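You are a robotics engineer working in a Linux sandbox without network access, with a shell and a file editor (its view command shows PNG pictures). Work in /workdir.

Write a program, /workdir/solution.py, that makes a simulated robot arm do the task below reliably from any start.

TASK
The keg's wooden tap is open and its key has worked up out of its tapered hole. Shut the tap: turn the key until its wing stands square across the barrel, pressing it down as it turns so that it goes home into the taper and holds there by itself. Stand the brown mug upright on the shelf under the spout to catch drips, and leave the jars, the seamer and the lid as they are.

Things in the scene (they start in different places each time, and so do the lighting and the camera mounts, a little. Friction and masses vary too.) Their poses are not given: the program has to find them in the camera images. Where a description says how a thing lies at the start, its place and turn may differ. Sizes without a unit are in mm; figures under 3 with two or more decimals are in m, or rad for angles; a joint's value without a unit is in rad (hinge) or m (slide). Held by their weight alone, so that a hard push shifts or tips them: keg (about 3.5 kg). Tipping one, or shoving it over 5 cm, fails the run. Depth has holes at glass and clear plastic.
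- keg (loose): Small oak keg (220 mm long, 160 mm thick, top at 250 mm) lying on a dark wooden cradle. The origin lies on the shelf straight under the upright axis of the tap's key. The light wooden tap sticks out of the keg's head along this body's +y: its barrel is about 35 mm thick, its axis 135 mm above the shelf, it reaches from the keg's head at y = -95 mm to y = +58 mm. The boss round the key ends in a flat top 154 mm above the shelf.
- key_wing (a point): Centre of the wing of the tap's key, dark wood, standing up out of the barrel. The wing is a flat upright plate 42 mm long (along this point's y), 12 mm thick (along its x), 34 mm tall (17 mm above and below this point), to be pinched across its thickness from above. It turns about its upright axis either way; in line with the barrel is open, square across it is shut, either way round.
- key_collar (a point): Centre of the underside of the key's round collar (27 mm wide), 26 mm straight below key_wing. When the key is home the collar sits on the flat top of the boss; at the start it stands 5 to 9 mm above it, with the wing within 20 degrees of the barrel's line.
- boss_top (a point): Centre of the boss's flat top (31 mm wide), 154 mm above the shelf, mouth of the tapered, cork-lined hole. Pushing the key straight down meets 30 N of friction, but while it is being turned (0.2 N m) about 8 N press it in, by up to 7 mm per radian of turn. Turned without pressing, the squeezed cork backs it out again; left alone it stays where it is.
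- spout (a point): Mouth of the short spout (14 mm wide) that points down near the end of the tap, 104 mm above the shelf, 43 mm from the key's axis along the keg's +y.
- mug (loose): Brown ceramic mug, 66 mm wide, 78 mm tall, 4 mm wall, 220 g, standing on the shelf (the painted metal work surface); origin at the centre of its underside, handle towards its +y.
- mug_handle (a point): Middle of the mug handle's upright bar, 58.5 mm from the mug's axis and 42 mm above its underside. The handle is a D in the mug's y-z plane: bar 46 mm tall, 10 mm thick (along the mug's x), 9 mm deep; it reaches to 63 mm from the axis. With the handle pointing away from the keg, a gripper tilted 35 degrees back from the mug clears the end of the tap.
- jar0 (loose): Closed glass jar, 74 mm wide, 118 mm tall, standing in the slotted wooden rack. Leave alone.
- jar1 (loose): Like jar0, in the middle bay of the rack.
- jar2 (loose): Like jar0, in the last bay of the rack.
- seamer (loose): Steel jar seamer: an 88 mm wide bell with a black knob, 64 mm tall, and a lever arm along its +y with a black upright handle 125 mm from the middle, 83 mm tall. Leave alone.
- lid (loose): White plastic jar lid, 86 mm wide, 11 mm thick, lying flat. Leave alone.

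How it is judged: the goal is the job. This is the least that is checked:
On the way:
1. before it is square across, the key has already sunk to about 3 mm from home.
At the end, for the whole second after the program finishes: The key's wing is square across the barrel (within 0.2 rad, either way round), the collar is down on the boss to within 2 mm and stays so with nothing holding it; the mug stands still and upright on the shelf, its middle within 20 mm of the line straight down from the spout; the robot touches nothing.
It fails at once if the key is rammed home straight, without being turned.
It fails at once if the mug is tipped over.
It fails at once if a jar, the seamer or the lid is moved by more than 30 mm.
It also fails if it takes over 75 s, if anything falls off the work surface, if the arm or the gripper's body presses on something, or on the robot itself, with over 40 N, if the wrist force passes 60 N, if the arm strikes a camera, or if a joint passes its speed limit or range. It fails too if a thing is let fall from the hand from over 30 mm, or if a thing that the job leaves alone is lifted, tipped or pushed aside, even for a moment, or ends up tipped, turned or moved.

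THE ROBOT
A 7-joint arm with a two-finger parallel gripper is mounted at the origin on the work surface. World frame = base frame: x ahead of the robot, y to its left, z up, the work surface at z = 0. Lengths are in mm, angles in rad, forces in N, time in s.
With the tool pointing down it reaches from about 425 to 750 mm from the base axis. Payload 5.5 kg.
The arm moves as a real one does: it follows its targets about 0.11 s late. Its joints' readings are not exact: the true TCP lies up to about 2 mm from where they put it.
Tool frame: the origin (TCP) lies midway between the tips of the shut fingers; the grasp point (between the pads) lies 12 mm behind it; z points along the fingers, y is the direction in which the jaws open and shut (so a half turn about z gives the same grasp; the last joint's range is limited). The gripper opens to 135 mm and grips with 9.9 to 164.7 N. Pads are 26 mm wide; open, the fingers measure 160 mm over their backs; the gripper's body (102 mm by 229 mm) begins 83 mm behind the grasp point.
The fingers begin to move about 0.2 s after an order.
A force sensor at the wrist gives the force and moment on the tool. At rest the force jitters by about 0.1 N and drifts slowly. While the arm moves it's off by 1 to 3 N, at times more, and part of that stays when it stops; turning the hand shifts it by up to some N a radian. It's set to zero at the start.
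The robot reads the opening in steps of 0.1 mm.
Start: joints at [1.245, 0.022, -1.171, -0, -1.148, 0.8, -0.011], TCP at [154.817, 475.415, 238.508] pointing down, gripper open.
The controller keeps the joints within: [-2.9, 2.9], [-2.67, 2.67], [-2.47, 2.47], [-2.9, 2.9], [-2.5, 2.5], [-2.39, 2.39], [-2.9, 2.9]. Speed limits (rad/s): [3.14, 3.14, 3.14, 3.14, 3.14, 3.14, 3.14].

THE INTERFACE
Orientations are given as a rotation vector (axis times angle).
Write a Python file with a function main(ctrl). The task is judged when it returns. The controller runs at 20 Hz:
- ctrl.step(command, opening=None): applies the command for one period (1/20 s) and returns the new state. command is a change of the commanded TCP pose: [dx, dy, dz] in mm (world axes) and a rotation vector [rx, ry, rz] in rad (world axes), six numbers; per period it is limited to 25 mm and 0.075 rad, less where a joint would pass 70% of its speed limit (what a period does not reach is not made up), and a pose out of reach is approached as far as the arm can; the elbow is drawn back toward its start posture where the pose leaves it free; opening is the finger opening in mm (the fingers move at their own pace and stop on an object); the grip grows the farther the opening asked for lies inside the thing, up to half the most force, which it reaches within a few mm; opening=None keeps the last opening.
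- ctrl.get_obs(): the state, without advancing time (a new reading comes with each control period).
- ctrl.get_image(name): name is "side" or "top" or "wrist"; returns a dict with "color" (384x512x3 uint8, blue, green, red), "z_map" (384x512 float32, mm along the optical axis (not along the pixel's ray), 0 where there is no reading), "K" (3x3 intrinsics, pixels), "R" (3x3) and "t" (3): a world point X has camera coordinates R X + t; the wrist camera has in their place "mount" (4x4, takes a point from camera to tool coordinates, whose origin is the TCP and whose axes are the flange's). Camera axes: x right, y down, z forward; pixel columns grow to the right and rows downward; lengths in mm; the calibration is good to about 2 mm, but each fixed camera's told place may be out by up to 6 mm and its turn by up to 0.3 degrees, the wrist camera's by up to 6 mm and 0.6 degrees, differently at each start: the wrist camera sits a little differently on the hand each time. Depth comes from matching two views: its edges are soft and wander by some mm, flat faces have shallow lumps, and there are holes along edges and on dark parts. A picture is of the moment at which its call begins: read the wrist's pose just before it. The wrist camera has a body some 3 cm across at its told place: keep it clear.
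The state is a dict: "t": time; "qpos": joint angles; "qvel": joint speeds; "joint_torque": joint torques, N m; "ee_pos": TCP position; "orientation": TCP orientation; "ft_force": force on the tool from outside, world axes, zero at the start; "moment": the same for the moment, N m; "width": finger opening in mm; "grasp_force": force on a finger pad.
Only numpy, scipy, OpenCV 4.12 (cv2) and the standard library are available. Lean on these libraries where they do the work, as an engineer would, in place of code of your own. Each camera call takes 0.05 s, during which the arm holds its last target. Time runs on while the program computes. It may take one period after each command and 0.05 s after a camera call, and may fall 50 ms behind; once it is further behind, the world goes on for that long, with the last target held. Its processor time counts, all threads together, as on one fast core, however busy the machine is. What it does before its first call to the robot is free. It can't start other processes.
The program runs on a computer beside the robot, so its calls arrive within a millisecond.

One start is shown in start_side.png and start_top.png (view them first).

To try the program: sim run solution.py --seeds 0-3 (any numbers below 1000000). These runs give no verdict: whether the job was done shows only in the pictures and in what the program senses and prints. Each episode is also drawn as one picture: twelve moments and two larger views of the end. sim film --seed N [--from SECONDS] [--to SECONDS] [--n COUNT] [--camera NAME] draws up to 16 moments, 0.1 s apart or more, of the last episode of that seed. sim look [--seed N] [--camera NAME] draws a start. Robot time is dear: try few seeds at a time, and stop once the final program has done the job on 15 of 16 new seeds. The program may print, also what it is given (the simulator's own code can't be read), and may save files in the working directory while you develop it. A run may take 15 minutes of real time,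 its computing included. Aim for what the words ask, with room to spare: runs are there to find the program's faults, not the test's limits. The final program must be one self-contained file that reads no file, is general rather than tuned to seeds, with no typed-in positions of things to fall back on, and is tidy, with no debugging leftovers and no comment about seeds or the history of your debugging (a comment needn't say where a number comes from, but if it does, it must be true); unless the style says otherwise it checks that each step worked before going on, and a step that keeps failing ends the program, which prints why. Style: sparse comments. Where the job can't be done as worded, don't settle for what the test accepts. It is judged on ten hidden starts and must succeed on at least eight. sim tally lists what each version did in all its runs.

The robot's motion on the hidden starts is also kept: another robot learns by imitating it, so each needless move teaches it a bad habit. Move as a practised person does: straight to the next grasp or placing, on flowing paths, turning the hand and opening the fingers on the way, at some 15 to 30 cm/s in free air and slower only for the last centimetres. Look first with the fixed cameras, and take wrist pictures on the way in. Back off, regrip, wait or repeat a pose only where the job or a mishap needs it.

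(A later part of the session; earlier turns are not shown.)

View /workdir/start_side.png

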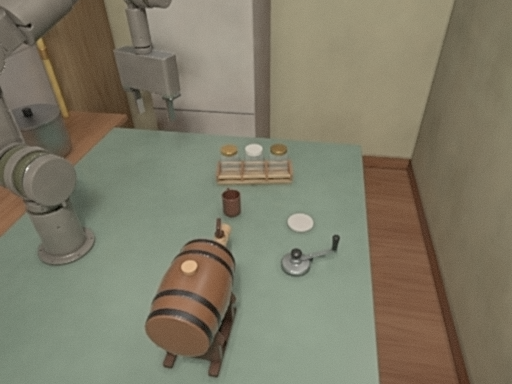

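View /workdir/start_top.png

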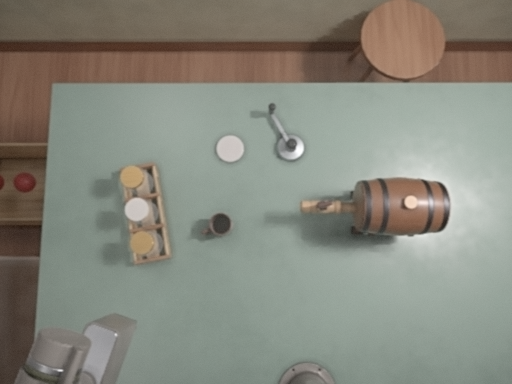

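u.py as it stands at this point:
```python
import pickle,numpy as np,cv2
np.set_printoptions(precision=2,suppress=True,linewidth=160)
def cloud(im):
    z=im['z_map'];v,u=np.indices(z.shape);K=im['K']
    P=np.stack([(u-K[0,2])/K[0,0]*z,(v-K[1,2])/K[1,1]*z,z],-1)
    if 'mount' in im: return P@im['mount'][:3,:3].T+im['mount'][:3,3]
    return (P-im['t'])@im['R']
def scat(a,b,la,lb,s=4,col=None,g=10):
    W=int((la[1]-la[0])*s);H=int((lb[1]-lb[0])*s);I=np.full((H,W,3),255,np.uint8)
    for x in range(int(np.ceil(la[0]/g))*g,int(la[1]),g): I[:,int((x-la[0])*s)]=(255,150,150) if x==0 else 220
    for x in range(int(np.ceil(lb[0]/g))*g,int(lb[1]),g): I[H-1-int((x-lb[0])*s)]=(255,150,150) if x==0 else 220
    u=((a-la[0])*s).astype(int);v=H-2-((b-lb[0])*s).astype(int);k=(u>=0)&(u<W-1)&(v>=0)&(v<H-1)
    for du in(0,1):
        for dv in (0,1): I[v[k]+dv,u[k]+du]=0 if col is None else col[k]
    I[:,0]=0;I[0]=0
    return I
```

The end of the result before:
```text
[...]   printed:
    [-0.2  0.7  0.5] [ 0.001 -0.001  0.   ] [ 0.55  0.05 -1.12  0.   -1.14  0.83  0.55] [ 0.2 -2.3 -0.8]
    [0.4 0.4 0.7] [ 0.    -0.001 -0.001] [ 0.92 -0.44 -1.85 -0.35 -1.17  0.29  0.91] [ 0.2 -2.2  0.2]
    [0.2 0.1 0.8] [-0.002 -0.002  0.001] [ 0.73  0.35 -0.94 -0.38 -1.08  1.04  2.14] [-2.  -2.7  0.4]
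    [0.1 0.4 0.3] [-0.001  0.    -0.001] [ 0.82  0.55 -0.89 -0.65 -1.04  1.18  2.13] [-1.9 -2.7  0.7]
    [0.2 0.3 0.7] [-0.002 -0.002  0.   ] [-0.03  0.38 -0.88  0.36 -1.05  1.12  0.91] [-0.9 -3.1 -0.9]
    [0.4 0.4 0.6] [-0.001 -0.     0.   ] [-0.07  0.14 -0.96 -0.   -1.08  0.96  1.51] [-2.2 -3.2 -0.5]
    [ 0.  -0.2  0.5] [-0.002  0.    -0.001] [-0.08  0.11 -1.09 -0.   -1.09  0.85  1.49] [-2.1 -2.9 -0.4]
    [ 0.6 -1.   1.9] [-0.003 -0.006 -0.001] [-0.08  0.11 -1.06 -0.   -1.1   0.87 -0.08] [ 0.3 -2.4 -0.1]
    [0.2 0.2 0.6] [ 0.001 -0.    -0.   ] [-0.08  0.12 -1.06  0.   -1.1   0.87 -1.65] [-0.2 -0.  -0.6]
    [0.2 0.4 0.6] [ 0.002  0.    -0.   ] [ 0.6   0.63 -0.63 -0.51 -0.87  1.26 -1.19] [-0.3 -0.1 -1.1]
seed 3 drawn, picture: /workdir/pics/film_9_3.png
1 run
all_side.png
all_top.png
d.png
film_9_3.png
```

```bash
cd /workdir; cat > v5.py <<'E'
from u import *
from scipy.spatial.transform import Rotation as Ro
from scipy.optimize import least_squares
log,ims=pickle.load(open('data/ex.pkl','rb'))
cv2.imwrite('pics/d.png',np.vstack([np.hstack([ims[i*3+j][1]['color'] for j in range(3)]) for i in range(3)]))
Q=np.array([l['qpos'] for l in log])[::2];P=np.array([l['ee_pos'] for l in log])[::2];R=Ro.from_rotvec([l['orientation'] for l in log][::2])
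import itertools
Z=np.array([0,0,1.]);Y=np.array([0,1.,0])
def fk(Q,s,L=None):
    ax=[Z,Y,Y,Z,Y,Y,Z];R=Ro.identity(len(Q));Rs=[]
    for i in range(7):
        R=R*Ro.from_rotvec(Q[:,i:i+1]*s[i]*ax[i]);Rs.append(R.as_matrix())
    return Rs
best=[]
for s in itertools.product((1,-1),repeat=7):
    for f in (0,np.pi):
        e=(Ro.from_matrix(fk(Q,s)[-1])*Ro.from_rotvec(Z*f)*R.inv()).magnitude().mean();best.append((e,s,f))
best.sort();print(best[:3])
s=best[0][1];Rs=fk(Q,s)
A=np.concatenate(Rs,2).reshape(-1,21)
x=np.linalg.lstsq(A,P.ravel(),rcond=1e-4)[0];print(x.reshape(7,3),(A@x-P.ravel()).std())
E
python3 v5.py
```

View /workdir/pics/d.png

View /workdir/pics/film_9_3.png

```text
[(np.float64(4.0418813947109184e-16), (1, 1, -1, 1, -1, 1, 1), 0), (np.float64(0.270566857790343), (1, -1, 1, -1, 1, -1, 1), 0), (np.float64(0.3223074945795973), (1, 1, 1, -1, 1, -1, 1), 0)]
[[ -0.     7.06 278.52]
 [  0.     7.06 313.83]
 [  0.     7.06 212.34]
 [  0.    -5.17 212.34]
 [  0.    -5.17 136.71]
 [  0.    -5.17 207.5 ]
 [ -0.    -0.   207.5 ]] 1.0704908982038275e-12
```

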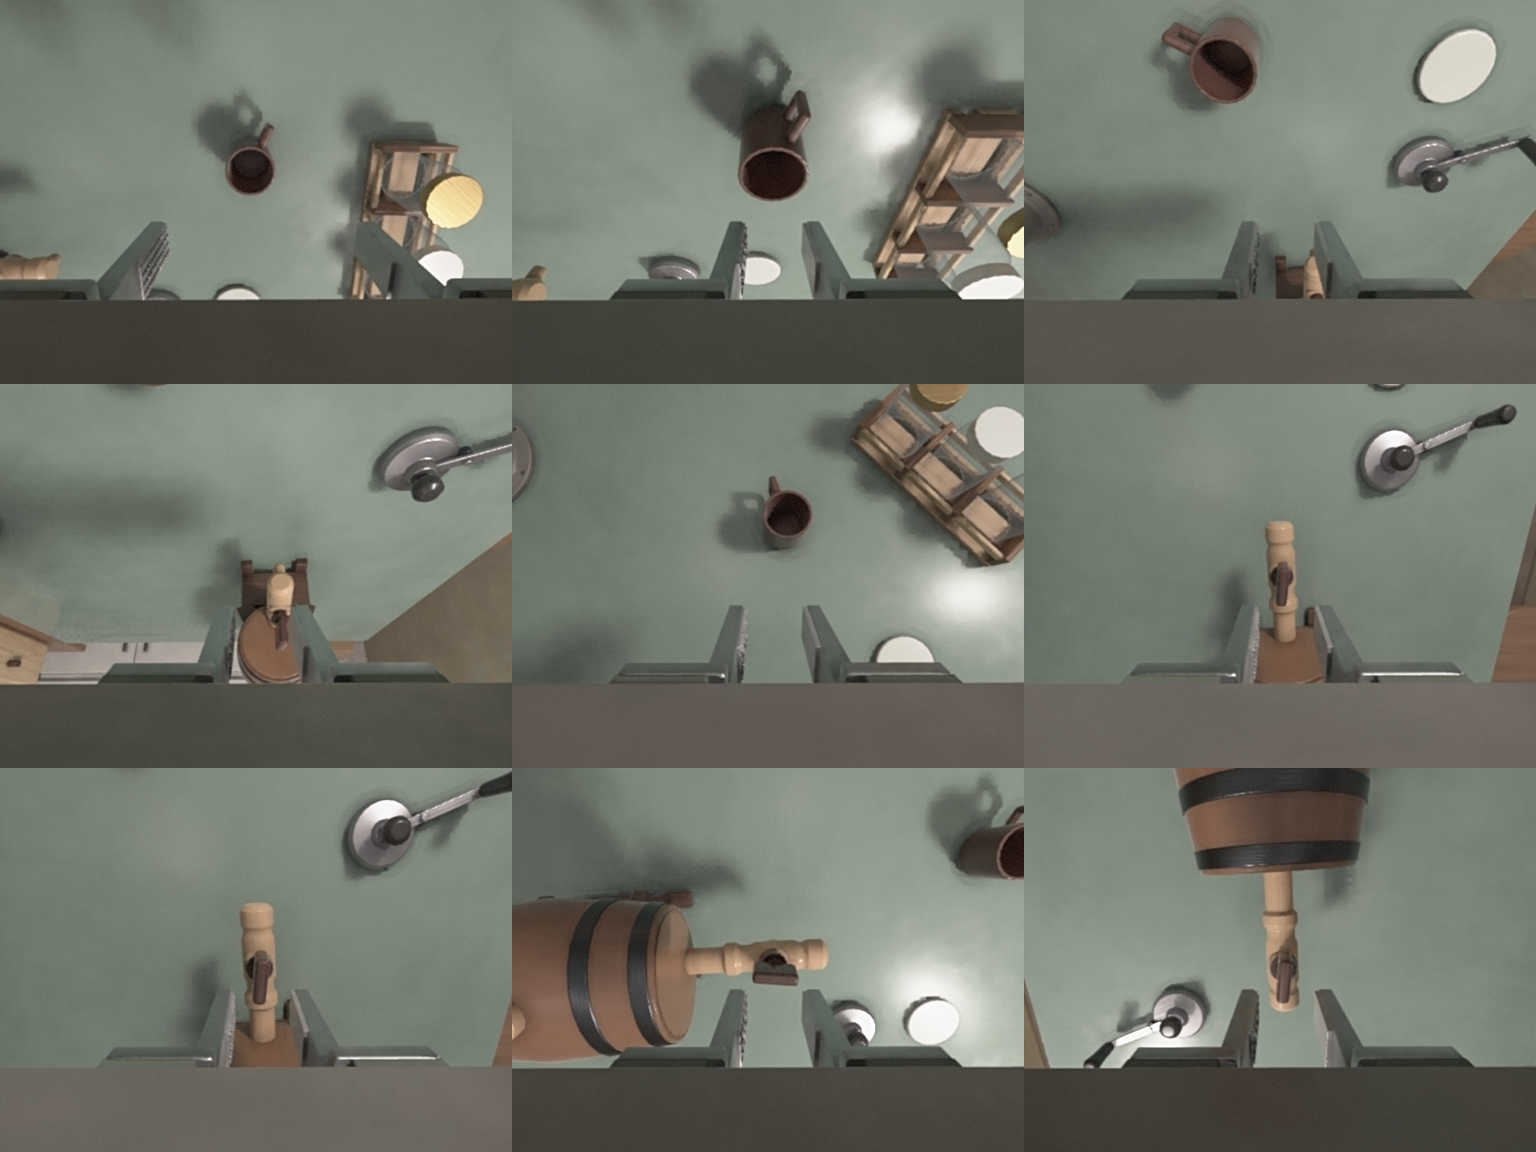

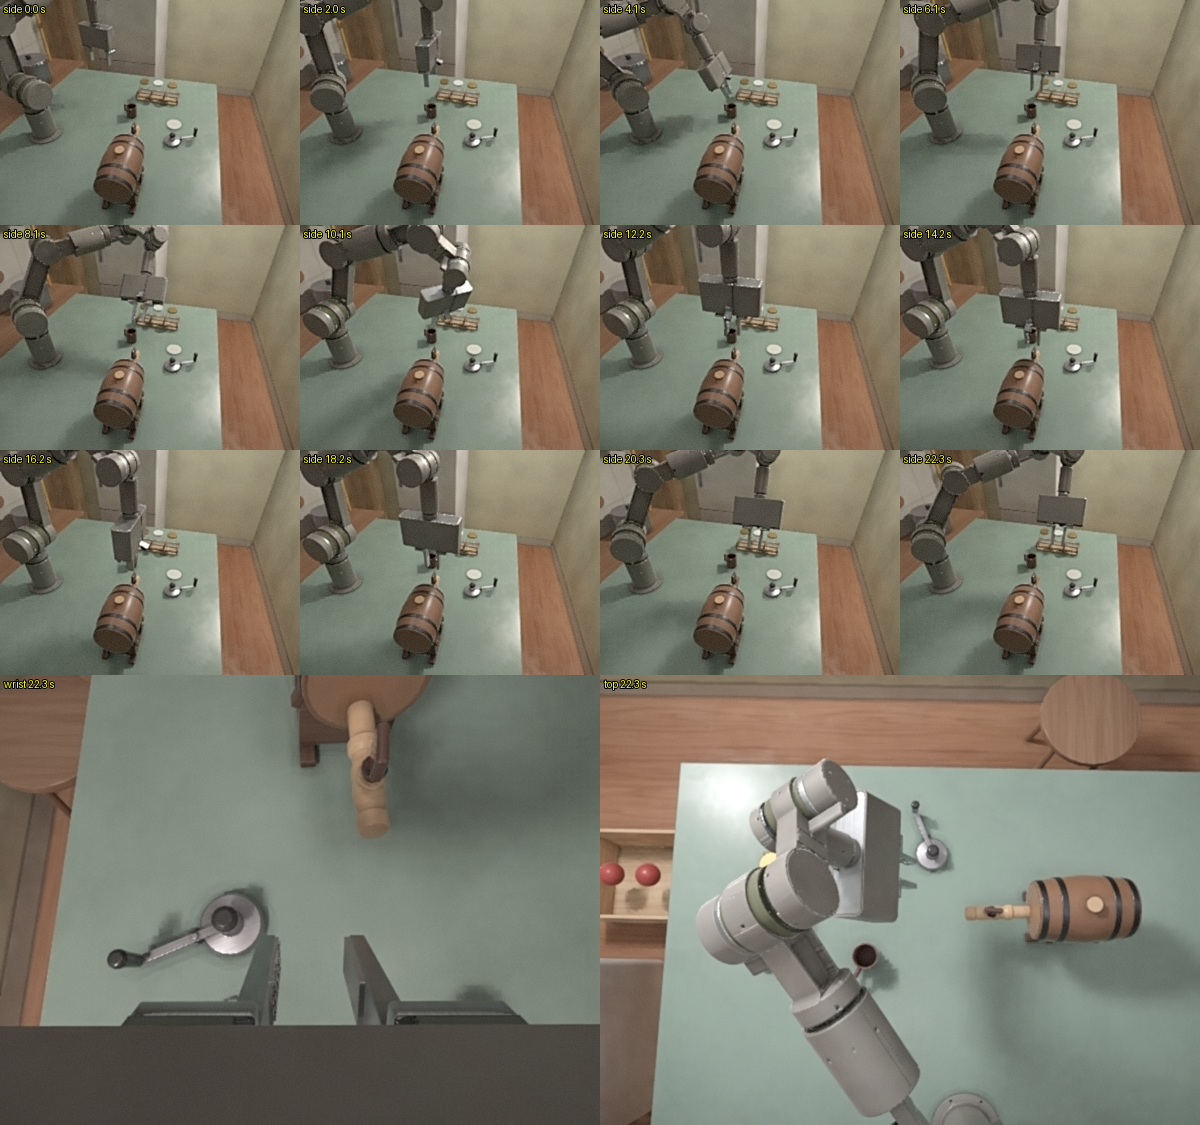

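```bash
cd /workdir; cat > v6.py <<'E'
from u import *
from scipy.spatial.transform import Rotation as Ro
D=[pickle.load(open(f'data/s{i}.pkl','rb')) for i in range(8)]
log,ims=pickle.load(open('data/ex.pkl','rb'))
def cal(im,w):
    P=cloud(im)[im['z_map']>0];A=P;P=P[(P[:,2]>-45)&(P[:,2]<-12)&(abs(P[:,0])<30)]
    out=[]
    for s in(1,-1):
        F=P[abs(P[:,1]*s-w/2-5)<20]
        x=np.percentile(F[:,0],80)
        face=F[(F[:,0]<x-5)&(F[:,0]>x-18)];y=np.median(face[:,1])
        front=F[((F[:,1]-y)*s>3)&((F[:,1]-y)*s<8)&(F[:,0]>x-4)];x=np.median(front[:,0])
        pad=A[(abs(A[:,1]-y)<1.2)&(A[:,0]<x-4)&(A[:,0]>x-20)&(A[:,2]<15)&(A[:,2]>-70)]
        out.append((x,y,np.percentile(pad[:,2],97),np.percentile(pad[:,2],3)))
    out=np.array(out);return np.r_[out.mean(0),out[0]-out[1]]
for o,im in [(d['obs'],d['wrist']) for d in D]+ims:
    P=cloud(im)[im['z_map']>0];W=Ro.from_rotvec(o['orientation']).apply(P)+o['ee_pos'];T=W[abs(W[:,2])<12]
    c=np.linalg.lstsq(np.c_[T[:,:2]-o['ee_pos'][:2],np.ones(len(T))],T[:,2],rcond=None)[0]
    print(cal(im,o['width']),round(o['width'],1),c*[57,57,1])
rows=[]
for i in (5,6,7,8):
    o,im=ims[i];k=im['z_map']>0;W=Ro.from_rotvec(o['orientation']).apply(cloud(im)[k])+o['ee_pos'];C=im['color'][k]
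    m=(W[:,2]>100)&(W[:,2]<220)&(abs(W[:,0]-532)<40);W=W[m];C=C[m];t=W[:,2]>180
    rows.append(np.hstack([scat(W[:,1],W[:,0],(-110,30),(500,570),4,C),scat(W[t,1],W[t,0],(-80,0),(500,570),4,C[t]),scat(W[:,1],W[:,2],(-110,30),(145,215),4,C)]))
cv2.imwrite('pics/d.png',np.vstack(rows))
E
python3 v6.py
```

View /workdir/pics/d.png

```text
[  9.85   0.9   -9.36 -56.81   0.17 135.     3.27   1.93] 135.2 [ 0.58 -0.08  2.85]
[ 10.36  -4.86  -7.88 -55.57   0.52 135.47   1.5    0.22] 135.2 [0.27 0.07 0.73]
[  8.49   0.07  -6.53 -54.36  -0.53 135.5    0.58  -0.47] 135.2 [-0.16  0.05  0.41]
[ 12.96  -0.69  -9.31 -57.02   0.06 135.58   2.13   1.12] 135.2 [0.4  0.04 2.25]
[ 13.66  -0.58  -2.31 -50.     0.69 135.72   1.54   0.37] 135.2 [ 0.32  0.12 -4.49]
[ 17.34   0.64  -4.95 -52.61  -0.8  135.     1.53   0.47] 135.2 [ 0.05 -0.02 -0.73]
[ 12.64   1.01 -11.49 -59.1    0.49 135.19   1.76   0.59] 135.2 [0.32 0.07 4.94]
[ 12.71  -2.1   -9.49 -56.55   0.77 135.11   1.48  -0.21] 135.2 [0.11 0.32 3.1 ]
[ 12.97  -0.62  -9.03 -57.21   0.01 135.63   1.32   0.91] 135.2 [ 0.18 -0.36  2.31]
[ 13.18  -0.59  -8.56 -57.36  -0.21  39.76  -1.92   0.22] 40.0 [ 0.22 -0.46  2.34]
[ 13.13  -0.53 -11.45 -57.27   0.06  39.97   4.2    0.43] 40.0 [-0.47 -0.1   2.68]
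[ 13.11  -0.51 -11.59 -57.23   0.2   39.85   3.49   0.18] 40.0 [-0.51 -0.12  1.9 ]
[ 13.31  -0.53 -10.87 -57.29  -0.11  39.66   1.72   0.42] 40.0 [-0.01 -0.2   2.24]
[ 13.12  -0.59 -11.68 -57.18   0.17  39.77   0.9    0.49] 40.0 [-0.39 -0.17  2.09]
[ 13.13  -0.48 -11.54 -57.28  -0.12  39.76   0.72   0.46] 40.0 [-0.39 -0.17  2.26]
[ 13.16  -0.67  -4.75 -57.39  -0.08  40.08  -6.82   0.87] 40.0 [ 0.24 -0.35  2.44]
[ 13.2   -0.6   -7.6  -57.31  -0.23  39.93  -3.5    0.58] 40.0 [0.33 0.19 2.22]
[ 13.24  -0.46  -8.27 -57.26   0.05  39.65  -5.4    0.64] 40.0 [0.07 0.18 1.95]
```

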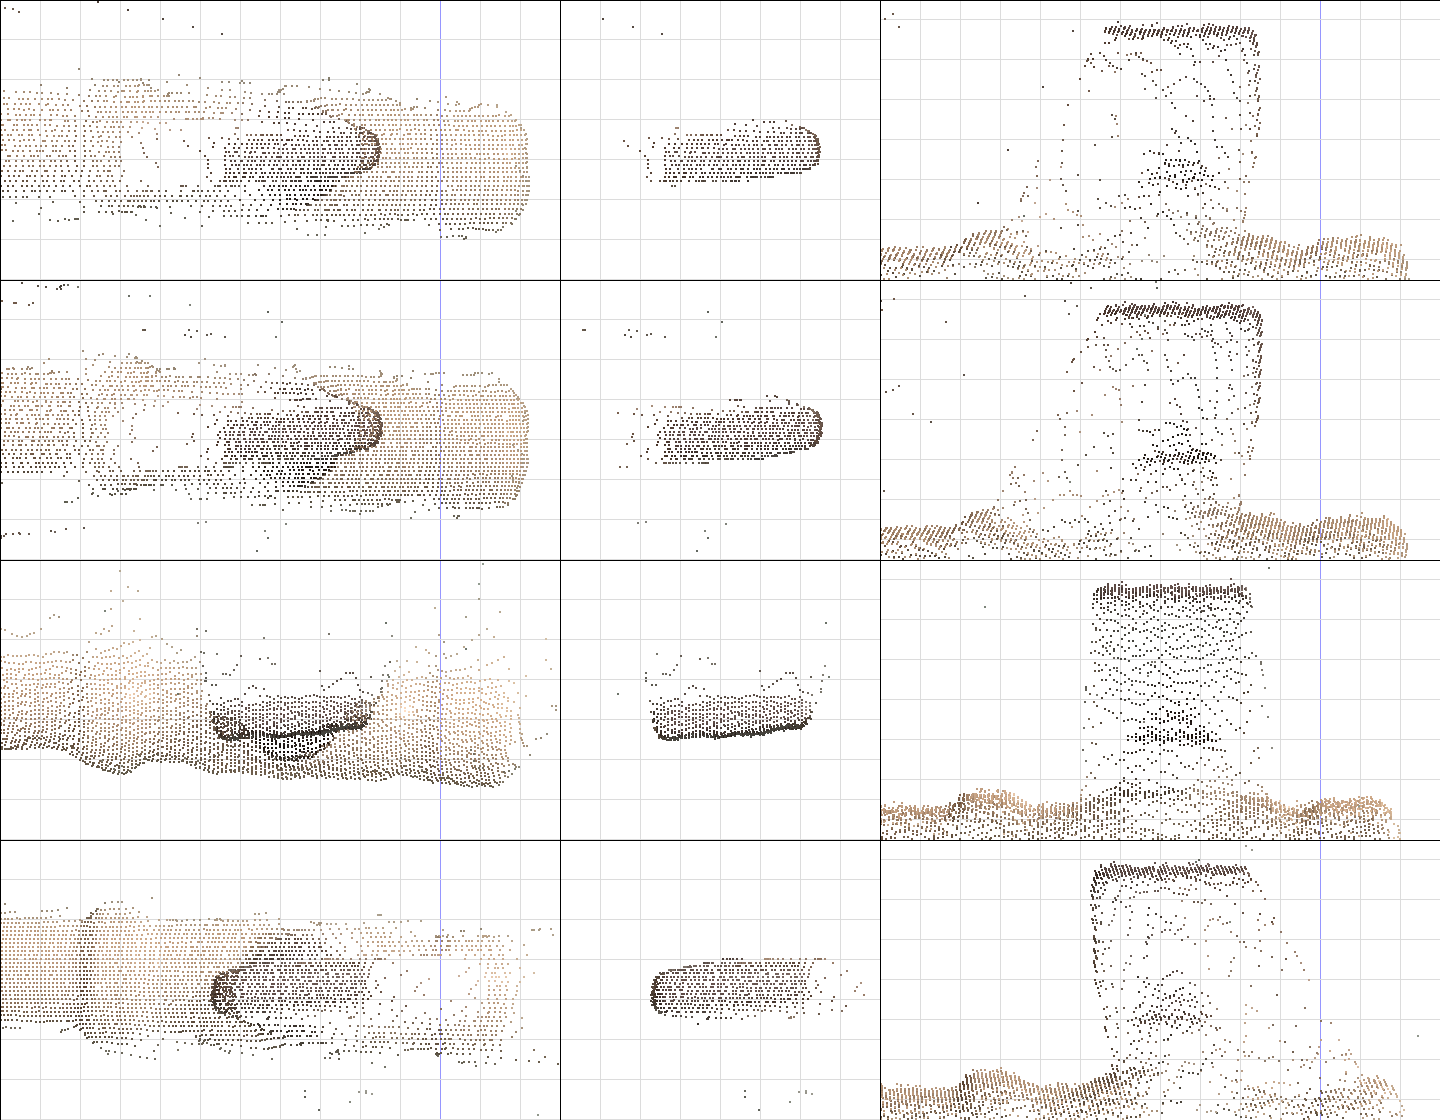

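```bash
cd /workdir; cat > per.py <<'E'
import cv2, numpy as np
from scipy import ndimage
from scipy.optimize import least_squares
def unit(a): return np.array([np.cos(a),np.sin(a)])
def camera_points(im):
    z,K=im['z_map'],im['K'];v,u=np.indices(z.shape,dtype=np.float32)
    P=np.dstack([(u-K[0,2])/K[0,0]*z,(v-K[1,2])/K[1,1]*z,z]);P[z==0]=np.nan
    return P
def fixed(im):
    W=(camera_points(im)-im['t'])@im['R']
    S=W[::4,::4].reshape(-1,3)
    for tol in (20,6):
        pass
    k=abs(S[:,2])<20
    for _ in range(3):
        c=np.linalg.lstsq(np.c_[S[k,:2],np.ones(k.sum())],S[k,2],rcond=None)[0]
        k=abs(S[:,2]-S[:,:2]@c[:2]-c[2])<5
    W[...,2]-=W[...,:2]@c[:2]+c[2]
    return W
E
cat > v7.py <<'E'
from u import *
from per import *
D=[pickle.load(open(f'data/s{i}.pkl','rb')) for i in range(8)]
T=[]
for d in D:
    im=d['top'];W=fixed(im);c=im['color'].astype(float)
    lab=cv2.cvtColor(im['color'],cv2.COLOR_BGR2LAB).astype(float)
    tab=np.median(lab[abs(W[...,2])<4],0)
    m=((W[...,2]>20)|((lab[...,1]>tab[1]+10)&(lab[...,0]<.6*tab[0])&~(W[...,2]<-15)))
    L,n=ndimage.label(m,np.ones((3,3)));print('table',tab)
    for i in range(1,n+1):
        k=L==i
        if k.sum()<100: continue
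        P=W[k];P=P[np.isfinite(P[:,2])]
        if len(P)>20: print('  ',k.sum(),np.median(P,0),np.percentile(P[:,2],97).round(),np.median(lab[k],0),np.round(cv2.minAreaRect(P[:,:2].astype('f'))[1]))
    k=(W[...,2]>15)&(W[...,2]<280);P=W[k]
    T.append(scat(-P[:,1],P[:,0],(-560,260),(300,900),.6,cv2.applyColorMap(P[:,2:].clip(0,255).astype('uint8'),cv2.COLORMAP_TURBO)[:,0],100))
T.append(T[0]*0)
cv2.imwrite('pics/d.png',np.vstack([np.hstack(T[i*3:i*3+3]) for i in range(3)]))
E
python3 v7.py
```

View /workdir/pics/d.png

```text
table [159. 121. 131.]
   483 [796.92  82.56  28.15] 79.0 [141. 128. 128.] [181.  72.]
   2543 [509.39 510.97 116.43] 133.0 [192. 132. 141.] [126. 303.]
   6439 [ 508.4  -310.01  228.34] 251.0 [108. 135. 141.] [486. 205.]
   462 [459.21 246.7   18.99] 59.0 [ 58. 133. 133.] [85. 68.]
   5393 [253.77 438.18 494.73] 694.0 [155. 128. 131.] [143. 488.]
table [163. 121. 132.]
   401 [756.4   51.95  27.21] 77.0 [116. 127. 128.] [161.  73.]
   5527 [ 643.2  -191.7   228.11] 251.0 [117. 135. 141.] [193. 488.]
   2337 [533.72 527.85 117.36] 132.0 [169. 132. 142.] [123. 301.]
   462 [588.08 241.99  25.5 ] 61.0 [ 63.5 132.  133. ] [95. 64.]
   5186 [242.45 442.76 634.8 ] 693.0 [151. 128. 132.] [152. 289.]
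   148 [50.75 16.52 41.55] 79.0 [101. 126. 132.] [83. 19.]
table [143. 122. 131.]
   461 [722.62  51.96  28.41] 76.0 [124. 128. 128.] [ 69. 198.]
   2300 [539.03 477.67 121.94] 134.0 [199. 132. 141.] [309. 114.]
   5713 [ 490.14 -196.6   229.69] 251.0 [ 92. 134. 139.] [463. 198.]
   174 [575.09 170.71  34.39] 61.0 [ 55.5 131.  132. ] [64. 38.]
   156 [530.53 152.    41.71] 61.0 [ 80.5 130.  132. ] [37. 91.]
   5612 [247.78 438.49 652.84] 694.0 [116.5 128.  131. ] [196. 449.]
   180 [63.13  8.79 46.94] 113.0 [ 91. 128. 131.] [40. 89.]
table [151. 121. 131.]
   410 [708.85 101.99  27.58] 74.0 [125. 129. 128.] [195.  64.]
   2189 [538.65 483.53 120.06] 134.0 [183. 131. 140.] [120. 300.]
   5765 [ 534.23 -215.63  230.62] 253.0 [105. 134. 140.] [182. 474.]
   475 [421.84 265.73  21.14] 59.0 [ 56. 132. 132.] [67. 97.]
   6202 [238.08 437.41 649.05] 697.0 [135. 128. 131.] [169. 394.]
   398 [56.05 12.34 69.98] 277.0 [116. 127. 131.] [ 76. 111.]
table [164. 121. 132.]
   408 [695.85 126.13  28.46] 77.0 [132. 129. 127.] [198.  59.]
   2243 [497.97 470.2  118.16] 134.0 [163. 132. 141.] [306. 113.]
   6086 [ 444.65 -259.78  229.59] 252.0 [138. 135. 141.] [460. 192.]
   449 [448.71 237.7   20.43] 59.0 [ 63. 133. 133.] [99. 61.]
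   5833 [238.41 438.91 644.18] 694.0 [121. 128. 132.] [154. 358.]
table [145. 121. 131.]
   431 [707.63  46.53  27.87] 78.0 [125. 129. 126.] [192.  58.]
   6012 [ 595.05 -283.19  227.74] 251.0 [ 99. 134. 140.] [483. 206.]
   2421 [490.25 512.54 122.1 ] 133.0 [187. 129. 140.] [304. 123.]
   391 [384.29 224.09  23.04] 62.0 [ 51. 132. 132.] [70. 91.]
   5331 [246.78 437.26 635.05] 693.0 [137. 128. 131.] [204. 378.]
   252 [55.21 16.03 48.85] 102.0 [ 87. 127. 131.] [ 46. 109.]
table [160. 121. 131.]
   471 [755.08  61.36  27.79] 79.0 [131. 128. 128.] [186.  68.]
   2374 [516.3  502.16 121.53] 134.0 [129. 131. 140.] [130. 299.]
   102 [490.89 182.21  40.14] 56.0 [103.5 128.  132. ] [47. 67.]
   6111 [ 417.33 -190.66  230.03] 252.0 [123. 134. 139.] [455. 174.]
   4840 [249.12 434.43 473.23] 692.0 [137. 128. 131.] [358. 147.]
table [152. 122. 130.]
   488 [736.75 131.61  27.73] 77.0 [145.5 128.  128. ] [200.  63.]
   2308 [511.77 494.85 120.76] 133.0 [171. 131. 140.] [299. 125.]
   6312 [ 560.63 -307.61  226.85] 251.0 [100. 135. 139.] [490. 194.]
   441 [441.38 321.84  30.42] 61.0 [ 53. 132. 132.] [90. 67.]
   6298 [235.77 435.3  633.89] 693.0 [135. 129. 130.] [210. 490.]
```

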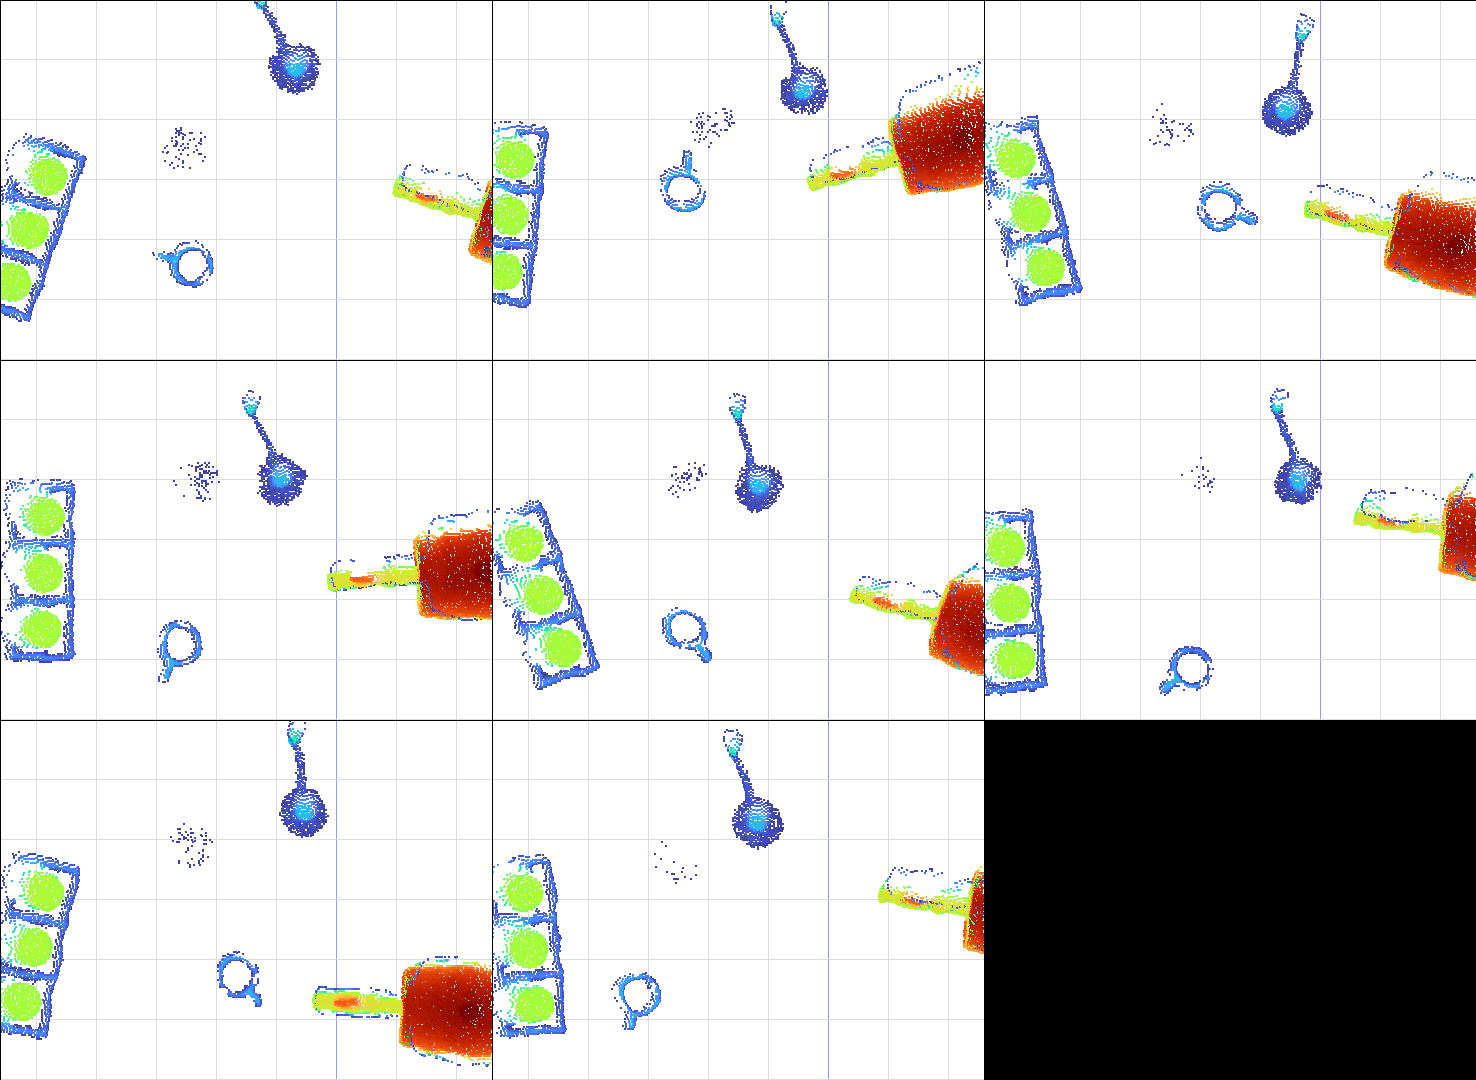

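```bash
cd /workdir; cat > solution.py <<'E'
"""Shut the keg's tap, then stand the mug under its spout.

Units are mm, rad, N and s. A hand pose is [x, y, z, yaw, tilt] of the grasp point: yaw is the
heading of the tool's x axis (the camera's side), and a positive tilt leans the hand that way.
A mug pose is [x, y, z, heading of the handle].
"""
from dataclasses import dataclass
from itertools import product

import cv2
import numpy as np
from scipy.interpolate import BSpline
from scipy.optimize import least_squares
from scipy.spatial.transform import Rotation

cv2.setNumThreads(1)

DT = 0.05
TRIES = 3
SPEED, TURN_RATE, RAMP_TIME = 270.0, 1.2, 0.45
BUMP_FORCE = 20.0

TIP = 12.0
PAD_HALF_WIDTH = 13.0
JOINT_LIMITS = np.array([2.9, 2.67, 2.47, 2.9, 2.5, 2.39, 2.9])
JOINT_AXES = np.array([[0, 0, 1], [0, 1, 0], [0, -1, 0], [0, 0, 1], [0, -1, 0], [0, 1, 0], [0, 0, 1]])
LINKS = np.array([[0, 0, 278.5], [0, 0, 313.8], [0, 21.2, 424.7], [0, -15.5, 0], [0, 0, 136.7],
                  [0, 0, 0], [0, 0, 415 - TIP]])
# Body, wrist and camera as (centre, half size) about the grasp point.
HAND_BOXES = [((0, 0, -148), (51, 115, 65)), ((0, 0, -340), (55, 55, 130)), ((97, -8, -182), (22, 22, 22))]
CLEARANCE, LEAST_CLEARANCE = 15.0, 6.0

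WING_LENGTH, WING_THICKNESS, WING_TOP_HOME = 42.0, 12.0, 197.0
BARREL_TOP, SPOUT_OFFSET, SPOUT_HEIGHT = 152.5, 43.0, 104.0
KEY_OPENING, KEY_GRIP_DEPTH = 40.0, 13.0
PRESS_FORCE, KEY_TURN_RATE, SINK_PER_RAD = 16.0, 0.7, 7.0

MUG_RADIUS, MUG_WALL, MUG_HEIGHT, HANDLE_REACH = 33.0, 4.0, 78.0, 63.0


class Failure(Exception):
    pass


def unit(angle):
    return np.array([np.cos(angle), np.sin(angle)])


def heading(v):
    return np.arctan2(v[..., 1], v[..., 0])


def wrap(angle, period=2 * np.pi):
    return (angle + period / 2) % period - period / 2


def smoothstep(s):
    s = np.clip(s, 0, 1)
    return s * s * (3 - 2 * s)


def in_frame(points, origin, angle):
    """Coordinates along and across a horizontal direction."""
    d = points[:, :2] - origin
    return d @ unit(angle), d @ unit(angle + np.pi / 2)


def long_axis(points):
    return heading(np.linalg.eigh(np.cov(points[:, :2].T))[1][:, 1])


# ---------------------------------------------------------------- paths

def rotation(pose):
    yaw, tilt = pose[..., 3], pose[..., 4]
    return Rotation.from_euler("ZYX", np.stack([yaw, tilt, np.full_like(yaw, np.pi)], -1))


def backed_off(pose, distance):
    return pose - np.r_[rotation(pose).apply([0, 0, distance]), 0, 0]


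def spline(control, samples=240):
    knots = np.r_[0, 0, np.linspace(0, 1, len(control) - 1), 1, 1]
    return BSpline(knots, np.array(control), 2)(np.linspace(0, 1, samples))


def timed(path, landing=45.0):
    """One pose per period along the path, easing in and out and slow on the last centimetres."""
    step = np.diff(path, axis=0)
    length = np.linalg.norm(step[:, :3], axis=1)
    least = np.maximum(length / SPEED, np.linalg.norm(step[:, 3:], axis=1) / TURN_RATE) + 1e-9
    done = np.cumsum(least) - least / 2
    left = least.sum() - done
    pace = np.minimum.reduce([np.ones_like(done), np.sqrt(2 * np.minimum(done, left) / RAMP_TIME),
                              landing / SPEED + 4 * left])
    t = np.r_[0, np.cumsum(least / pace)]
    ticks = np.linspace(0, t[-1], int(np.ceil(t[-1] / DT)) + 1)[1:]
    return np.column_stack([np.interp(ticks, t, column) for column in path.T])


def split(poses, distance):
    """Cut a trajectory where it comes within a distance of its end."""
    far = np.flatnonzero(np.linalg.norm(poses[:, :3] - poses[-1, :3], axis=1) > distance)
    cut = far[-1] + 1 if len(far) else 0
    return poses[:cut], poses[cut:]


def steered(poses, goal):
    """Bend the first part of a trajectory so that it ends at a corrected goal."""
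    share = smoothstep(np.arange(1, len(poses) + 1) / (0.55 * len(poses)))
    return poses + share[:, None] * (goal - poses[-1])


def kinematics(q):
    R, p, origins, axes = np.eye(3), np.zeros(3), [], []
    for turn, axis, link in zip(Rotation.from_rotvec(JOINT_AXES * q[:, None]).as_matrix(), JOINT_AXES, LINKS):
        origins.append(p)
        axes.append(R @ axis)
        R = R @ turn
        p = p + R @ link
    return p, R, np.hstack([np.cross(axes, p - np.array(origins)) / 400, axes]).T


def reachable(poses, q, home):
    """Whether the arm can follow the poses well inside its joint ranges and speeds."""
    for pose, goal in zip(poses, rotation(poses).as_matrix()):
        p, R, J = kinematics(q)
        error = np.r_[(pose[:3] - p) / 400, cv2.Rodrigues(goal @ R.T)[0].ravel()]
        pull = 0.1 * (home - q) * [1, 1, 1, 1, 1, 1, 0]
        dq = pull + J.T @ np.linalg.solve(J @ J.T + 1e-4 * np.eye(6), error - J @ pull)
        q = q + dq
        if np.abs(dq).max() > 0.1 or np.any(np.abs(q) > JOINT_LIMITS - 0.2):
            return False
    return True


def clearance(poses, boxes, obstacles):
    local = (obstacles - poses[:, None, :3]) @ rotation(poses).as_matrix()
    gaps = (np.maximum(np.abs(local - centre) - half, 0) for centre, half in boxes)
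    return min(np.sqrt(np.einsum("ijk,ijk->ij", g, g).min()) for g in gaps)


# ---------------------------------------------------------------- vision

@dataclass
class Tap:
    key: np.ndarray
    barrel: float
    wing: float
    wing_top: float

    @property
    def spout(self):
        return self.key + SPOUT_OFFSET * unit(self.barrel)

    @property
    def skew(self):
        return wrap(self.wing - self.barrel, np.pi)


def camera_points(image):
    K = image["K"]
    v, u = np.nonzero(image["z_map"])
    z = image["z_map"][v, u]
    return np.column_stack([(u - K[0, 2]) / K[0, 0] * z, (v - K[1, 2]) / K[1, 1] * z, z])


def shelf_plane(points):
    sample = points[::16]
    design = np.c_[sample[:, :2], np.ones(len(sample))]
    flat = np.abs(sample[:, 2]) < 20
    for _ in range(3):
        plane = np.linalg.lstsq(design[flat], sample[flat, 2], rcond=None)[0]
        flat = np.abs(sample[:, 2] - design @ plane) < 5
    return plane


def overhead_points(ctrl):
    """What stands on the shelf within reach, seen by the top camera."""
    image = ctrl.get_image("top")
    points = (camera_points(image) - image["t"]) @ image["R"]
    plane = shelf_plane(points)
    points[:, 2] -= points[:, :2] @ plane[:2] + plane[2]
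    reach = np.linalg.norm(points[:, :2], axis=1)
    return points[(points[:, 2] > 20) & (points[:, 2] < 280) & (reach > 200) & (reach < 1000)]


def floor_plan(points, cell=3.0, size=668):
    """Occupancy grid centred on the robot, and the cell of each point."""
    cells = tuple(np.round(points[:, :2] / cell).astype(int).T + size // 2)
    grid = np.zeros((size, size), np.uint8)
    grid[cells] = 1
    return grid, cells


def find_tap(points):
    high = points[points[:, 2] > 138]
    grid, cells = floor_plan(high)
    labels = cv2.connectedComponents(cv2.dilate(grid, np.ones((5, 5))))[1][cells]
    keg = high[labels == np.bincount(labels[high[:, 2] > 225], minlength=1).argmax()]
    back = keg[keg[:, 2] > 228]
    if len(back) < 300:
        raise Failure("the keg is not in the top camera's view")
    centre, barrel = back[:, :2].mean(0), long_axis(back)
    along = in_frame(keg, centre, barrel)[0]
    if np.sum(along < -150) > np.sum(along > 150):
        along = -along
    tap = keg[along > 150]
    wing = tap[tap[:, 2] > 172]
    if len(wing) < 15:
        raise Failure("the tap's key is not in the top camera's view")
    key = wing[:, :2].mean(0)
    return Tap(key, heading(key - centre), long_axis(wing), WING_TOP_HOME + 7)


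def fit_wing(points, eye, tap):
    near = points[(np.linalg.norm(points[:, :2] - tap.key, axis=1) < 36)
                  & (np.abs(points[:, 2] - tap.wing_top) < 16)]
    if len(near) < 80:
        return None
    top = np.median(near[near[:, 2] > np.percentile(near[:, 2], 90) - 3, 2])
    face = near[np.abs(near[:, 2] - top) < 2.5]
    centre, wing = face[:, :2].mean(0), long_axis(face)
    if (eye[:2] - centre) @ unit(wing) < 0:
        wing += np.pi
    # The far edge is eaten away in the depth picture, so measure from the end facing the camera.
    along, across = in_frame(near, centre, wing)
    end = along[(along > 14) & (np.abs(across) < 4) & (near[:, 2] < top - 4)]
    if len(end) < 5 or not 32 < np.ptp(in_frame(face, centre, wing)[0]) < 52:
        return None
    return Tap(centre + (np.median(end) - WING_LENGTH / 2) * unit(wing), tap.barrel, wing, top)


def fit_mug(points, eye, centre):
    near = points[(np.linalg.norm(points[:, :2] - centre, axis=1) < 85)
                  & (points[:, 2] > 20) & (points[:, 2] < MUG_HEIGHT + 6)]
    wall = near[np.abs(np.linalg.norm(near[:, :2] - centre, axis=1) - MUG_RADIUS) < 16]
    if len(wall) < 50:
        return None
    wall = wall[::1 + len(wall) // 600]

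    def residual(c):
        d = wall[:, :2] - c
        outside = np.sign(np.sum(d * (eye[:2] - wall[:, :2]), axis=1)) * (wall[:, 2] < MUG_HEIGHT - 4)
        return np.linalg.norm(d, axis=1) - (MUG_RADIUS + (outside - 1) * MUG_WALL / 2)

    centre = least_squares(residual, centre, loss="cauchy", f_scale=2.0, max_nfev=15).x
    d = near[:, :2] - centre
    radius = np.linalg.norm(d, axis=1)
    d = d[(radius > MUG_RADIUS + 10) & (radius < HANDLE_REACH + 3) & (near[:, 2] > 30)]
    if len(d) < 5:
        return None
    angles = heading(d)
    trial = np.linspace(-np.pi, np.pi, 120)
    handle = trial[np.sum(np.abs(wrap(angles - trial[:, None])) < 0.15, axis=1).argmax()]
    offsets = wrap(angles - handle)
    handle += np.mean(np.percentile(offsets[np.abs(offsets) < 0.22], [12, 88]))
    return np.r_[centre, 0, handle]


def find_mug(points, cell=3.0):
    """The mug is the only low, hollow ring on the shelf."""
    r = np.hypot(*np.mgrid[-20:21, -20:21]) * cell
    ring = 1.0 * (np.abs(r - MUG_RADIUS + 1) < 6) - 1.5 * (r < 20) - 0.6 * ((r > 44) & (r < 60))
    low = floor_plan(points[points[:, 2] < 95], cell)[0]
    tall = floor_plan(points[points[:, 2] > 105], cell)[0]
    score = cv2.filter2D(low.astype(np.float32), -1, ring)
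    score[cv2.dilate(tall, np.ones((21, 21))) > 0] = 0
    centre = (np.array(np.unravel_index(score.argmax(), score.shape)) - len(score) // 2) * cell
    mug = fit_mug(points, np.r_[centre, 1000], centre) if score.max() > 30 else None
    if mug is None:
        raise Failure("the mug is not in the top camera's view")
    return mug


def obstacle_points(points, mug):
    points = points[np.linalg.norm(points[:, :2] - mug[:2], axis=1) > HANDLE_REACH + 7]
    return points[np.unique(np.round(points / 12), axis=0, return_index=True)[1]]


# ---------------------------------------------------------------- robot

class Robot:
    def __init__(self, ctrl):
        self.ctrl = ctrl
        self.state = ctrl.get_obs()
        self.home = self.state["qpos"].copy()
        self.target = self.state["ee_pos"].copy(), Rotation.from_rotvec(self.state["orientation"])
        yaw = heading(self.target[1].apply([1, 0, 0]))
        middle = self.home[0] + np.pi - self.home[6]
        self.pose = np.r_[self.position, middle + wrap(yaw - middle), 0]
        self.mount_error = np.zeros(3)

    @property
    def position(self):
        return self.state["ee_pos"] - Rotation.from_rotvec(self.state["orientation"]).apply([0, 0, TIP])

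    @property
    def force(self):
        return self.state["ft_force"]

    def step(self, pose=None, opening=None):
        if pose is not None:
            self.pose = np.array(pose)
        R = rotation(self.pose)
        tcp = self.pose[:3] + R.apply([0, 0, TIP])
        command = np.r_[tcp - self.target[0], (R * self.target[1].inv()).as_rotvec()]
        self.target = tcp, R
        self.state = self.ctrl.step(command, opening)

    def follow(self, poses, opening=None):
        for pose in poses:
            self.step(pose, opening)
            if np.linalg.norm(self.force) > BUMP_FORCE:
                self.step(np.r_[self.position, self.pose[3:]])
                raise Failure(f"the hand ran into something at {self.position.round()}")

    def back_off(self, distance):
        self.follow(timed(np.linspace(self.pose, backed_off(self.pose, distance), 60), SPEED))

    def release(self, width, opening):
        for _ in range(30):
            self.step(opening=opening)
            if self.state["width"] > width + 8:
                return
        raise Failure("the fingers do not open")

    def look(self):
        """Wrist camera points and the camera's place, in the world."""
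        state = self.ctrl.get_obs()
        image = self.ctrl.get_image("wrist")
        R, mount = Rotation.from_rotvec(state["orientation"]).as_matrix(), image["mount"]
        eye = state["ee_pos"] + R @ (mount[:3, 3] - self.mount_error)
        return camera_points(image) @ (R @ mount[:3, :3]).T + eye, eye

    def calibrate_camera(self):
        """Find the wrist camera's mounting error from the open fingers and the shelf."""
        world = self.look()[0]
        tcp, R = self.target
        points = (world - tcp) @ R.as_matrix()
        points = points[(np.abs(points[:, 2] + 28) < 16) & (np.abs(points[:, 0]) < 30)]
        corners = []
        for side in (1, -1):
            x, y, _ = points[np.abs(side * points[:, 1] - self.state["width"] / 2 - 5) < 20].T
            front = np.percentile(x, 80)
            pad = np.median(y[np.abs(x - front + 11) < 6])
            corners.append((np.median(x[(np.abs(side * (y - pad) - 5.5) < 2.5) & (x > front - 4)]), pad))
        x, y = np.mean(corners, axis=0)
        self.mount_error = np.array([x - PAD_HALF_WIDTH, y, -shelf_plane(world) @ np.r_[tcp[:2], 1]])
        if not np.abs(self.mount_error).max() < 12:
            raise Failure("the wrist camera does not see the fingers where they should be")


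# ---------------------------------------------------------------- the key

def key_pose(tap, yaw):
    return np.r_[tap.key, tap.wing_top - KEY_GRIP_DEPTH, yaw + wrap(tap.wing - yaw, np.pi), 0]


def pinch(robot, width):
    """Close on a thing, giving way sideways so as not to shove it; tell whether it is held."""
    rest = robot.force.copy()
    jaws = np.r_[unit(robot.pose[3] + np.pi / 2), 0, 0, 0]
    for _ in range(40):
        before = robot.state["width"]
        push = (robot.force - rest) @ jaws[:3]
        robot.step(robot.pose + jaws * give_way(push), max(width - 12, 0))
        if abs(robot.state["width"] - before) < 0.25 and (robot.state["grasp_force"] > 25 or before < width - 6):
            break
    return abs(robot.state["width"] - width) < 4 and robot.state["grasp_force"] > 20


def give_way(force, slack=2.0):
    return np.clip(0.015 * (force - np.clip(force, -slack, slack)), -0.4, 0.4)


def take_key(robot, tap, yaw):
    goal = key_pose(tap, yaw)
    above = backed_off(goal, 110)
    far, near = split(timed(spline([robot.pose, above, backed_off(goal, 50), goal])), 70)
    robot.follow(far, KEY_OPENING)
    seen = fit_wing(*robot.look(), tap)
    if seen is None:
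        return None
    near = steered(near, key_pose(seen, yaw))
    robot.follow(near[:-3], KEY_OPENING)
    robot.follow(near[-3:], 0)
    return seen if pinch(robot, WING_THICKNESS) else None


def press_and_turn(robot, yaws):
    """Turn through the yaws under a steady downward force, letting the key's axis guide the hand."""
    rest = robot.force.copy()

    def advance(yaw):
        force = robot.force - rest
        sink = np.clip(0.015 * (PRESS_FORCE - force[2]), -0.6, 0.3)
        robot.step(robot.pose + np.r_[give_way(force[:2], 3.0), -sink, yaw - robot.pose[3], 0])
        if np.linalg.norm(force) > 35:
            raise Failure("the key jams")

    for _ in range(30):
        if robot.force[2] - rest[2] > 0.6 * PRESS_FORCE:
            break
        advance(robot.pose[3])
    for yaw in np.r_[yaws, [yaws[-1]] * 3]:
        advance(yaw)


def sweep(start, end):
    periods = int(np.ceil((abs(end - start) / KEY_TURN_RATE + 0.3) / DT))
    rate = smoothstep(np.minimum(np.arange(1, periods + 1), np.arange(periods, 0, -1)) / 7)
    return start + (end - start) * np.cumsum(rate) / rate.sum()


def shut_tap(robot, tap):
    # Finish with the last joint mid-range; start on the side that gives the key the longer turn.
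    middle = heading(tap.key) + np.pi
    square = middle + wrap(tap.barrel + np.pi / 2 - middle, np.pi)
    yaw = square + (np.pi / 2 if tap.skew > -0.1 else -np.pi / 2)
    seen = take_key(robot, tap, yaw)
    print("top", tap, tap.skew, "\nwrist", seen, seen.skew)
    press_and_turn(robot, sweep(robot.pose[3], square))
    robot.release(WING_THICKNESS, KEY_OPENING)
    robot.release(WING_THICKNESS + 12, KEY_OPENING)
    after = fit_wing(*robot.look(), seen)
    print("after", after, after and after.skew)
    return seen


def main(ctrl):
    robot = Robot(ctrl)
    points = overhead_points(ctrl)
    robot.calibrate_camera()
    tap, mug = find_tap(points), find_mug(points)
    print(robot.mount_error, mug)
    shut_tap(robot, tap)
    robot.back_off(60)
E
cat > mkdev.py <<'E'
src=open('solution.py').read()
src+='''

_main=main
def main(ctrl):
    import pickle,glob,time,traceback
    class C:
        log=[];ims=[]
        def get_obs(s): return ctrl.get_obs()
        def step(s,c,o=None):
            r=ctrl.step(c,o);s.log.append(dict(r,cmd=np.array(c),op=o));return r
        def get_image(s,n):
            o=ctrl.get_obs();im=ctrl.get_image(n);s.ims.append((n,o,im));return im
    c=C();o0=ctrl.get_obs()
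    np.set_printoptions(precision=2,suppress=True)
    try: _main(c)
    except Exception: print(traceback.format_exc())
    n=len(glob.glob('data/r*.pkl'));print('log',n)
    pickle.dump((o0,c.log,c.ims),open(f'data/r{n}.pkl','wb'))
'''
open('dev.py','w').write(src)
E
cat > t1.py <<'E'
from u import *
import solution as S,time
class F:
    def __init__(s,d): s.d=d
    def get_obs(s): return s.d['obs']
    def get_image(s,n): return s.d[n]
for i in range(8):
    d=pickle.load(open(f'data/s{i}.pkl','rb'));c=F(d);t=time.process_time()
    r=S.Robot(c);P=S.overhead_points(c);r.calibrate_camera();tap=S.find_tap(P);mug=S.find_mug(P);ob=S.obstacle_points(P,mug)
    print(i,r.mount_error,tap.key,np.degrees([tap.barrel,tap.skew]),mug[:2],np.degrees(mug[3]).round(),len(ob),round(time.process_time()-t,3))
print(S.kinematics(d['obs']['qpos'])[0],r.pose)
log,ims=pickle.load(open('data/ex.pkl','rb'))
d=pickle.load(open(f'data/s3.pkl','rb'));c=F(d);r=S.Robot(c);P=S.overhead_points(c);r.calibrate_camera();tap=S.find_tap(P);mug=S.find_mug(P)
for o,im in ims:
    c.d={'obs':o,'wrist':im};t=time.process_time();L=r.look();w=S.fit_wing(*L,tap);m=S.fit_mug(*L,mug[:2]);print(w,m,time.process_time()-t)
E
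python3 t1.py
```

```text
0 [-3.16  0.9  -2.82] [ 568.52 -147.89] [72.61  9.98] [455.56 239.71] 72.0 1889 0.371
1 [-2.65 -4.88 -0.7 ] [607.25 -20.7 ] [105.57  -5.04] [578.32 241.99] -10.0 1772 0.378
2 [-4.51  0.07 -0.36] [539.79 -24.45] [75.51 -1.39] [551.46 167.53] -111.0 1784 0.351
3 [-0.03 -0.69 -2.25] [532.38 -39.81] [92.93 -2.15] [424.63 258.64] 154.0 1715 0.307
4 [ 0.67 -0.58  4.67] [493.48 -91.11] [75.3  -2.29] [450.09 237.81] -142.0 1805 0.305
5 [4.35 0.63 0.8 ] [ 628.1  -111.75] [82.   -4.31] [386.15 214.65] 127.0 1780 0.272
6 [-0.36  1.01 -4.95] [428.41 -14.78] [85.81  7.04] [471.88 165.21] -139.0 1750 0.305
7 [-0.28 -2.09 -3.08] [ 596.4  -137.63] [80.86 -0.62] [440.75 313.89] 163.0 1852 0.274
[154.68 475.13 249.92] [154.68 475.11 249.96   4.4    0.  ]
None [423.6  261.02   0.     2.7 ] 0.11194840200000034
None [423.41 261.29   0.     2.71] 0.11260838699999987
None [421.09 261.72   0.     2.66] 0.1275825639999999
Tap(key=array([530.32, -36.07]), barrel=np.float64(1.621983803537249), wing=np.float64(1.4816212102374113), wing_top=np.float64(204.5945003532349)) None 0.11152015000000048
None [422.14 260.89   0.     2.69] 0.11328624200000004
Tap(key=array([531.31, -36.64]), barrel=np.float64(1.621983803537249), wing=np.float64(1.471053091619406), wing_top=np.float64(204.85628327644156)) None 0.12632851700000014
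Tap(key=array([531.8 , -36.13]), barrel=np.float64(1.621983803537249), wing=np.float64(1.5044351866810854), wing_top=np.float64(204.97317400310098)) None 0.11288132800000028
Tap(key=array([530.85, -34.49]), barrel=np.float64(1.621983803537249), wing=np.float64(4.650547446646443), wing_top=np.float64(204.88766273685346)) [421.16 261.03   0.     2.75] 0.09685931199999942
Tap(key=array([532.61, -35.88]), barrel=np.float64(1.621983803537249), wing=np.float64(4.626024637293187), wing_top=np.float64(204.9233112768525)) None 0.09285256899999972
Tap(key=array([535.17, -37.11]), barrel=np.float64(1.621983803537249), wing=np.float64(1.4993575102196102), wing_top=np.float64(204.21045771710516)) None 0.08117974399999994
```

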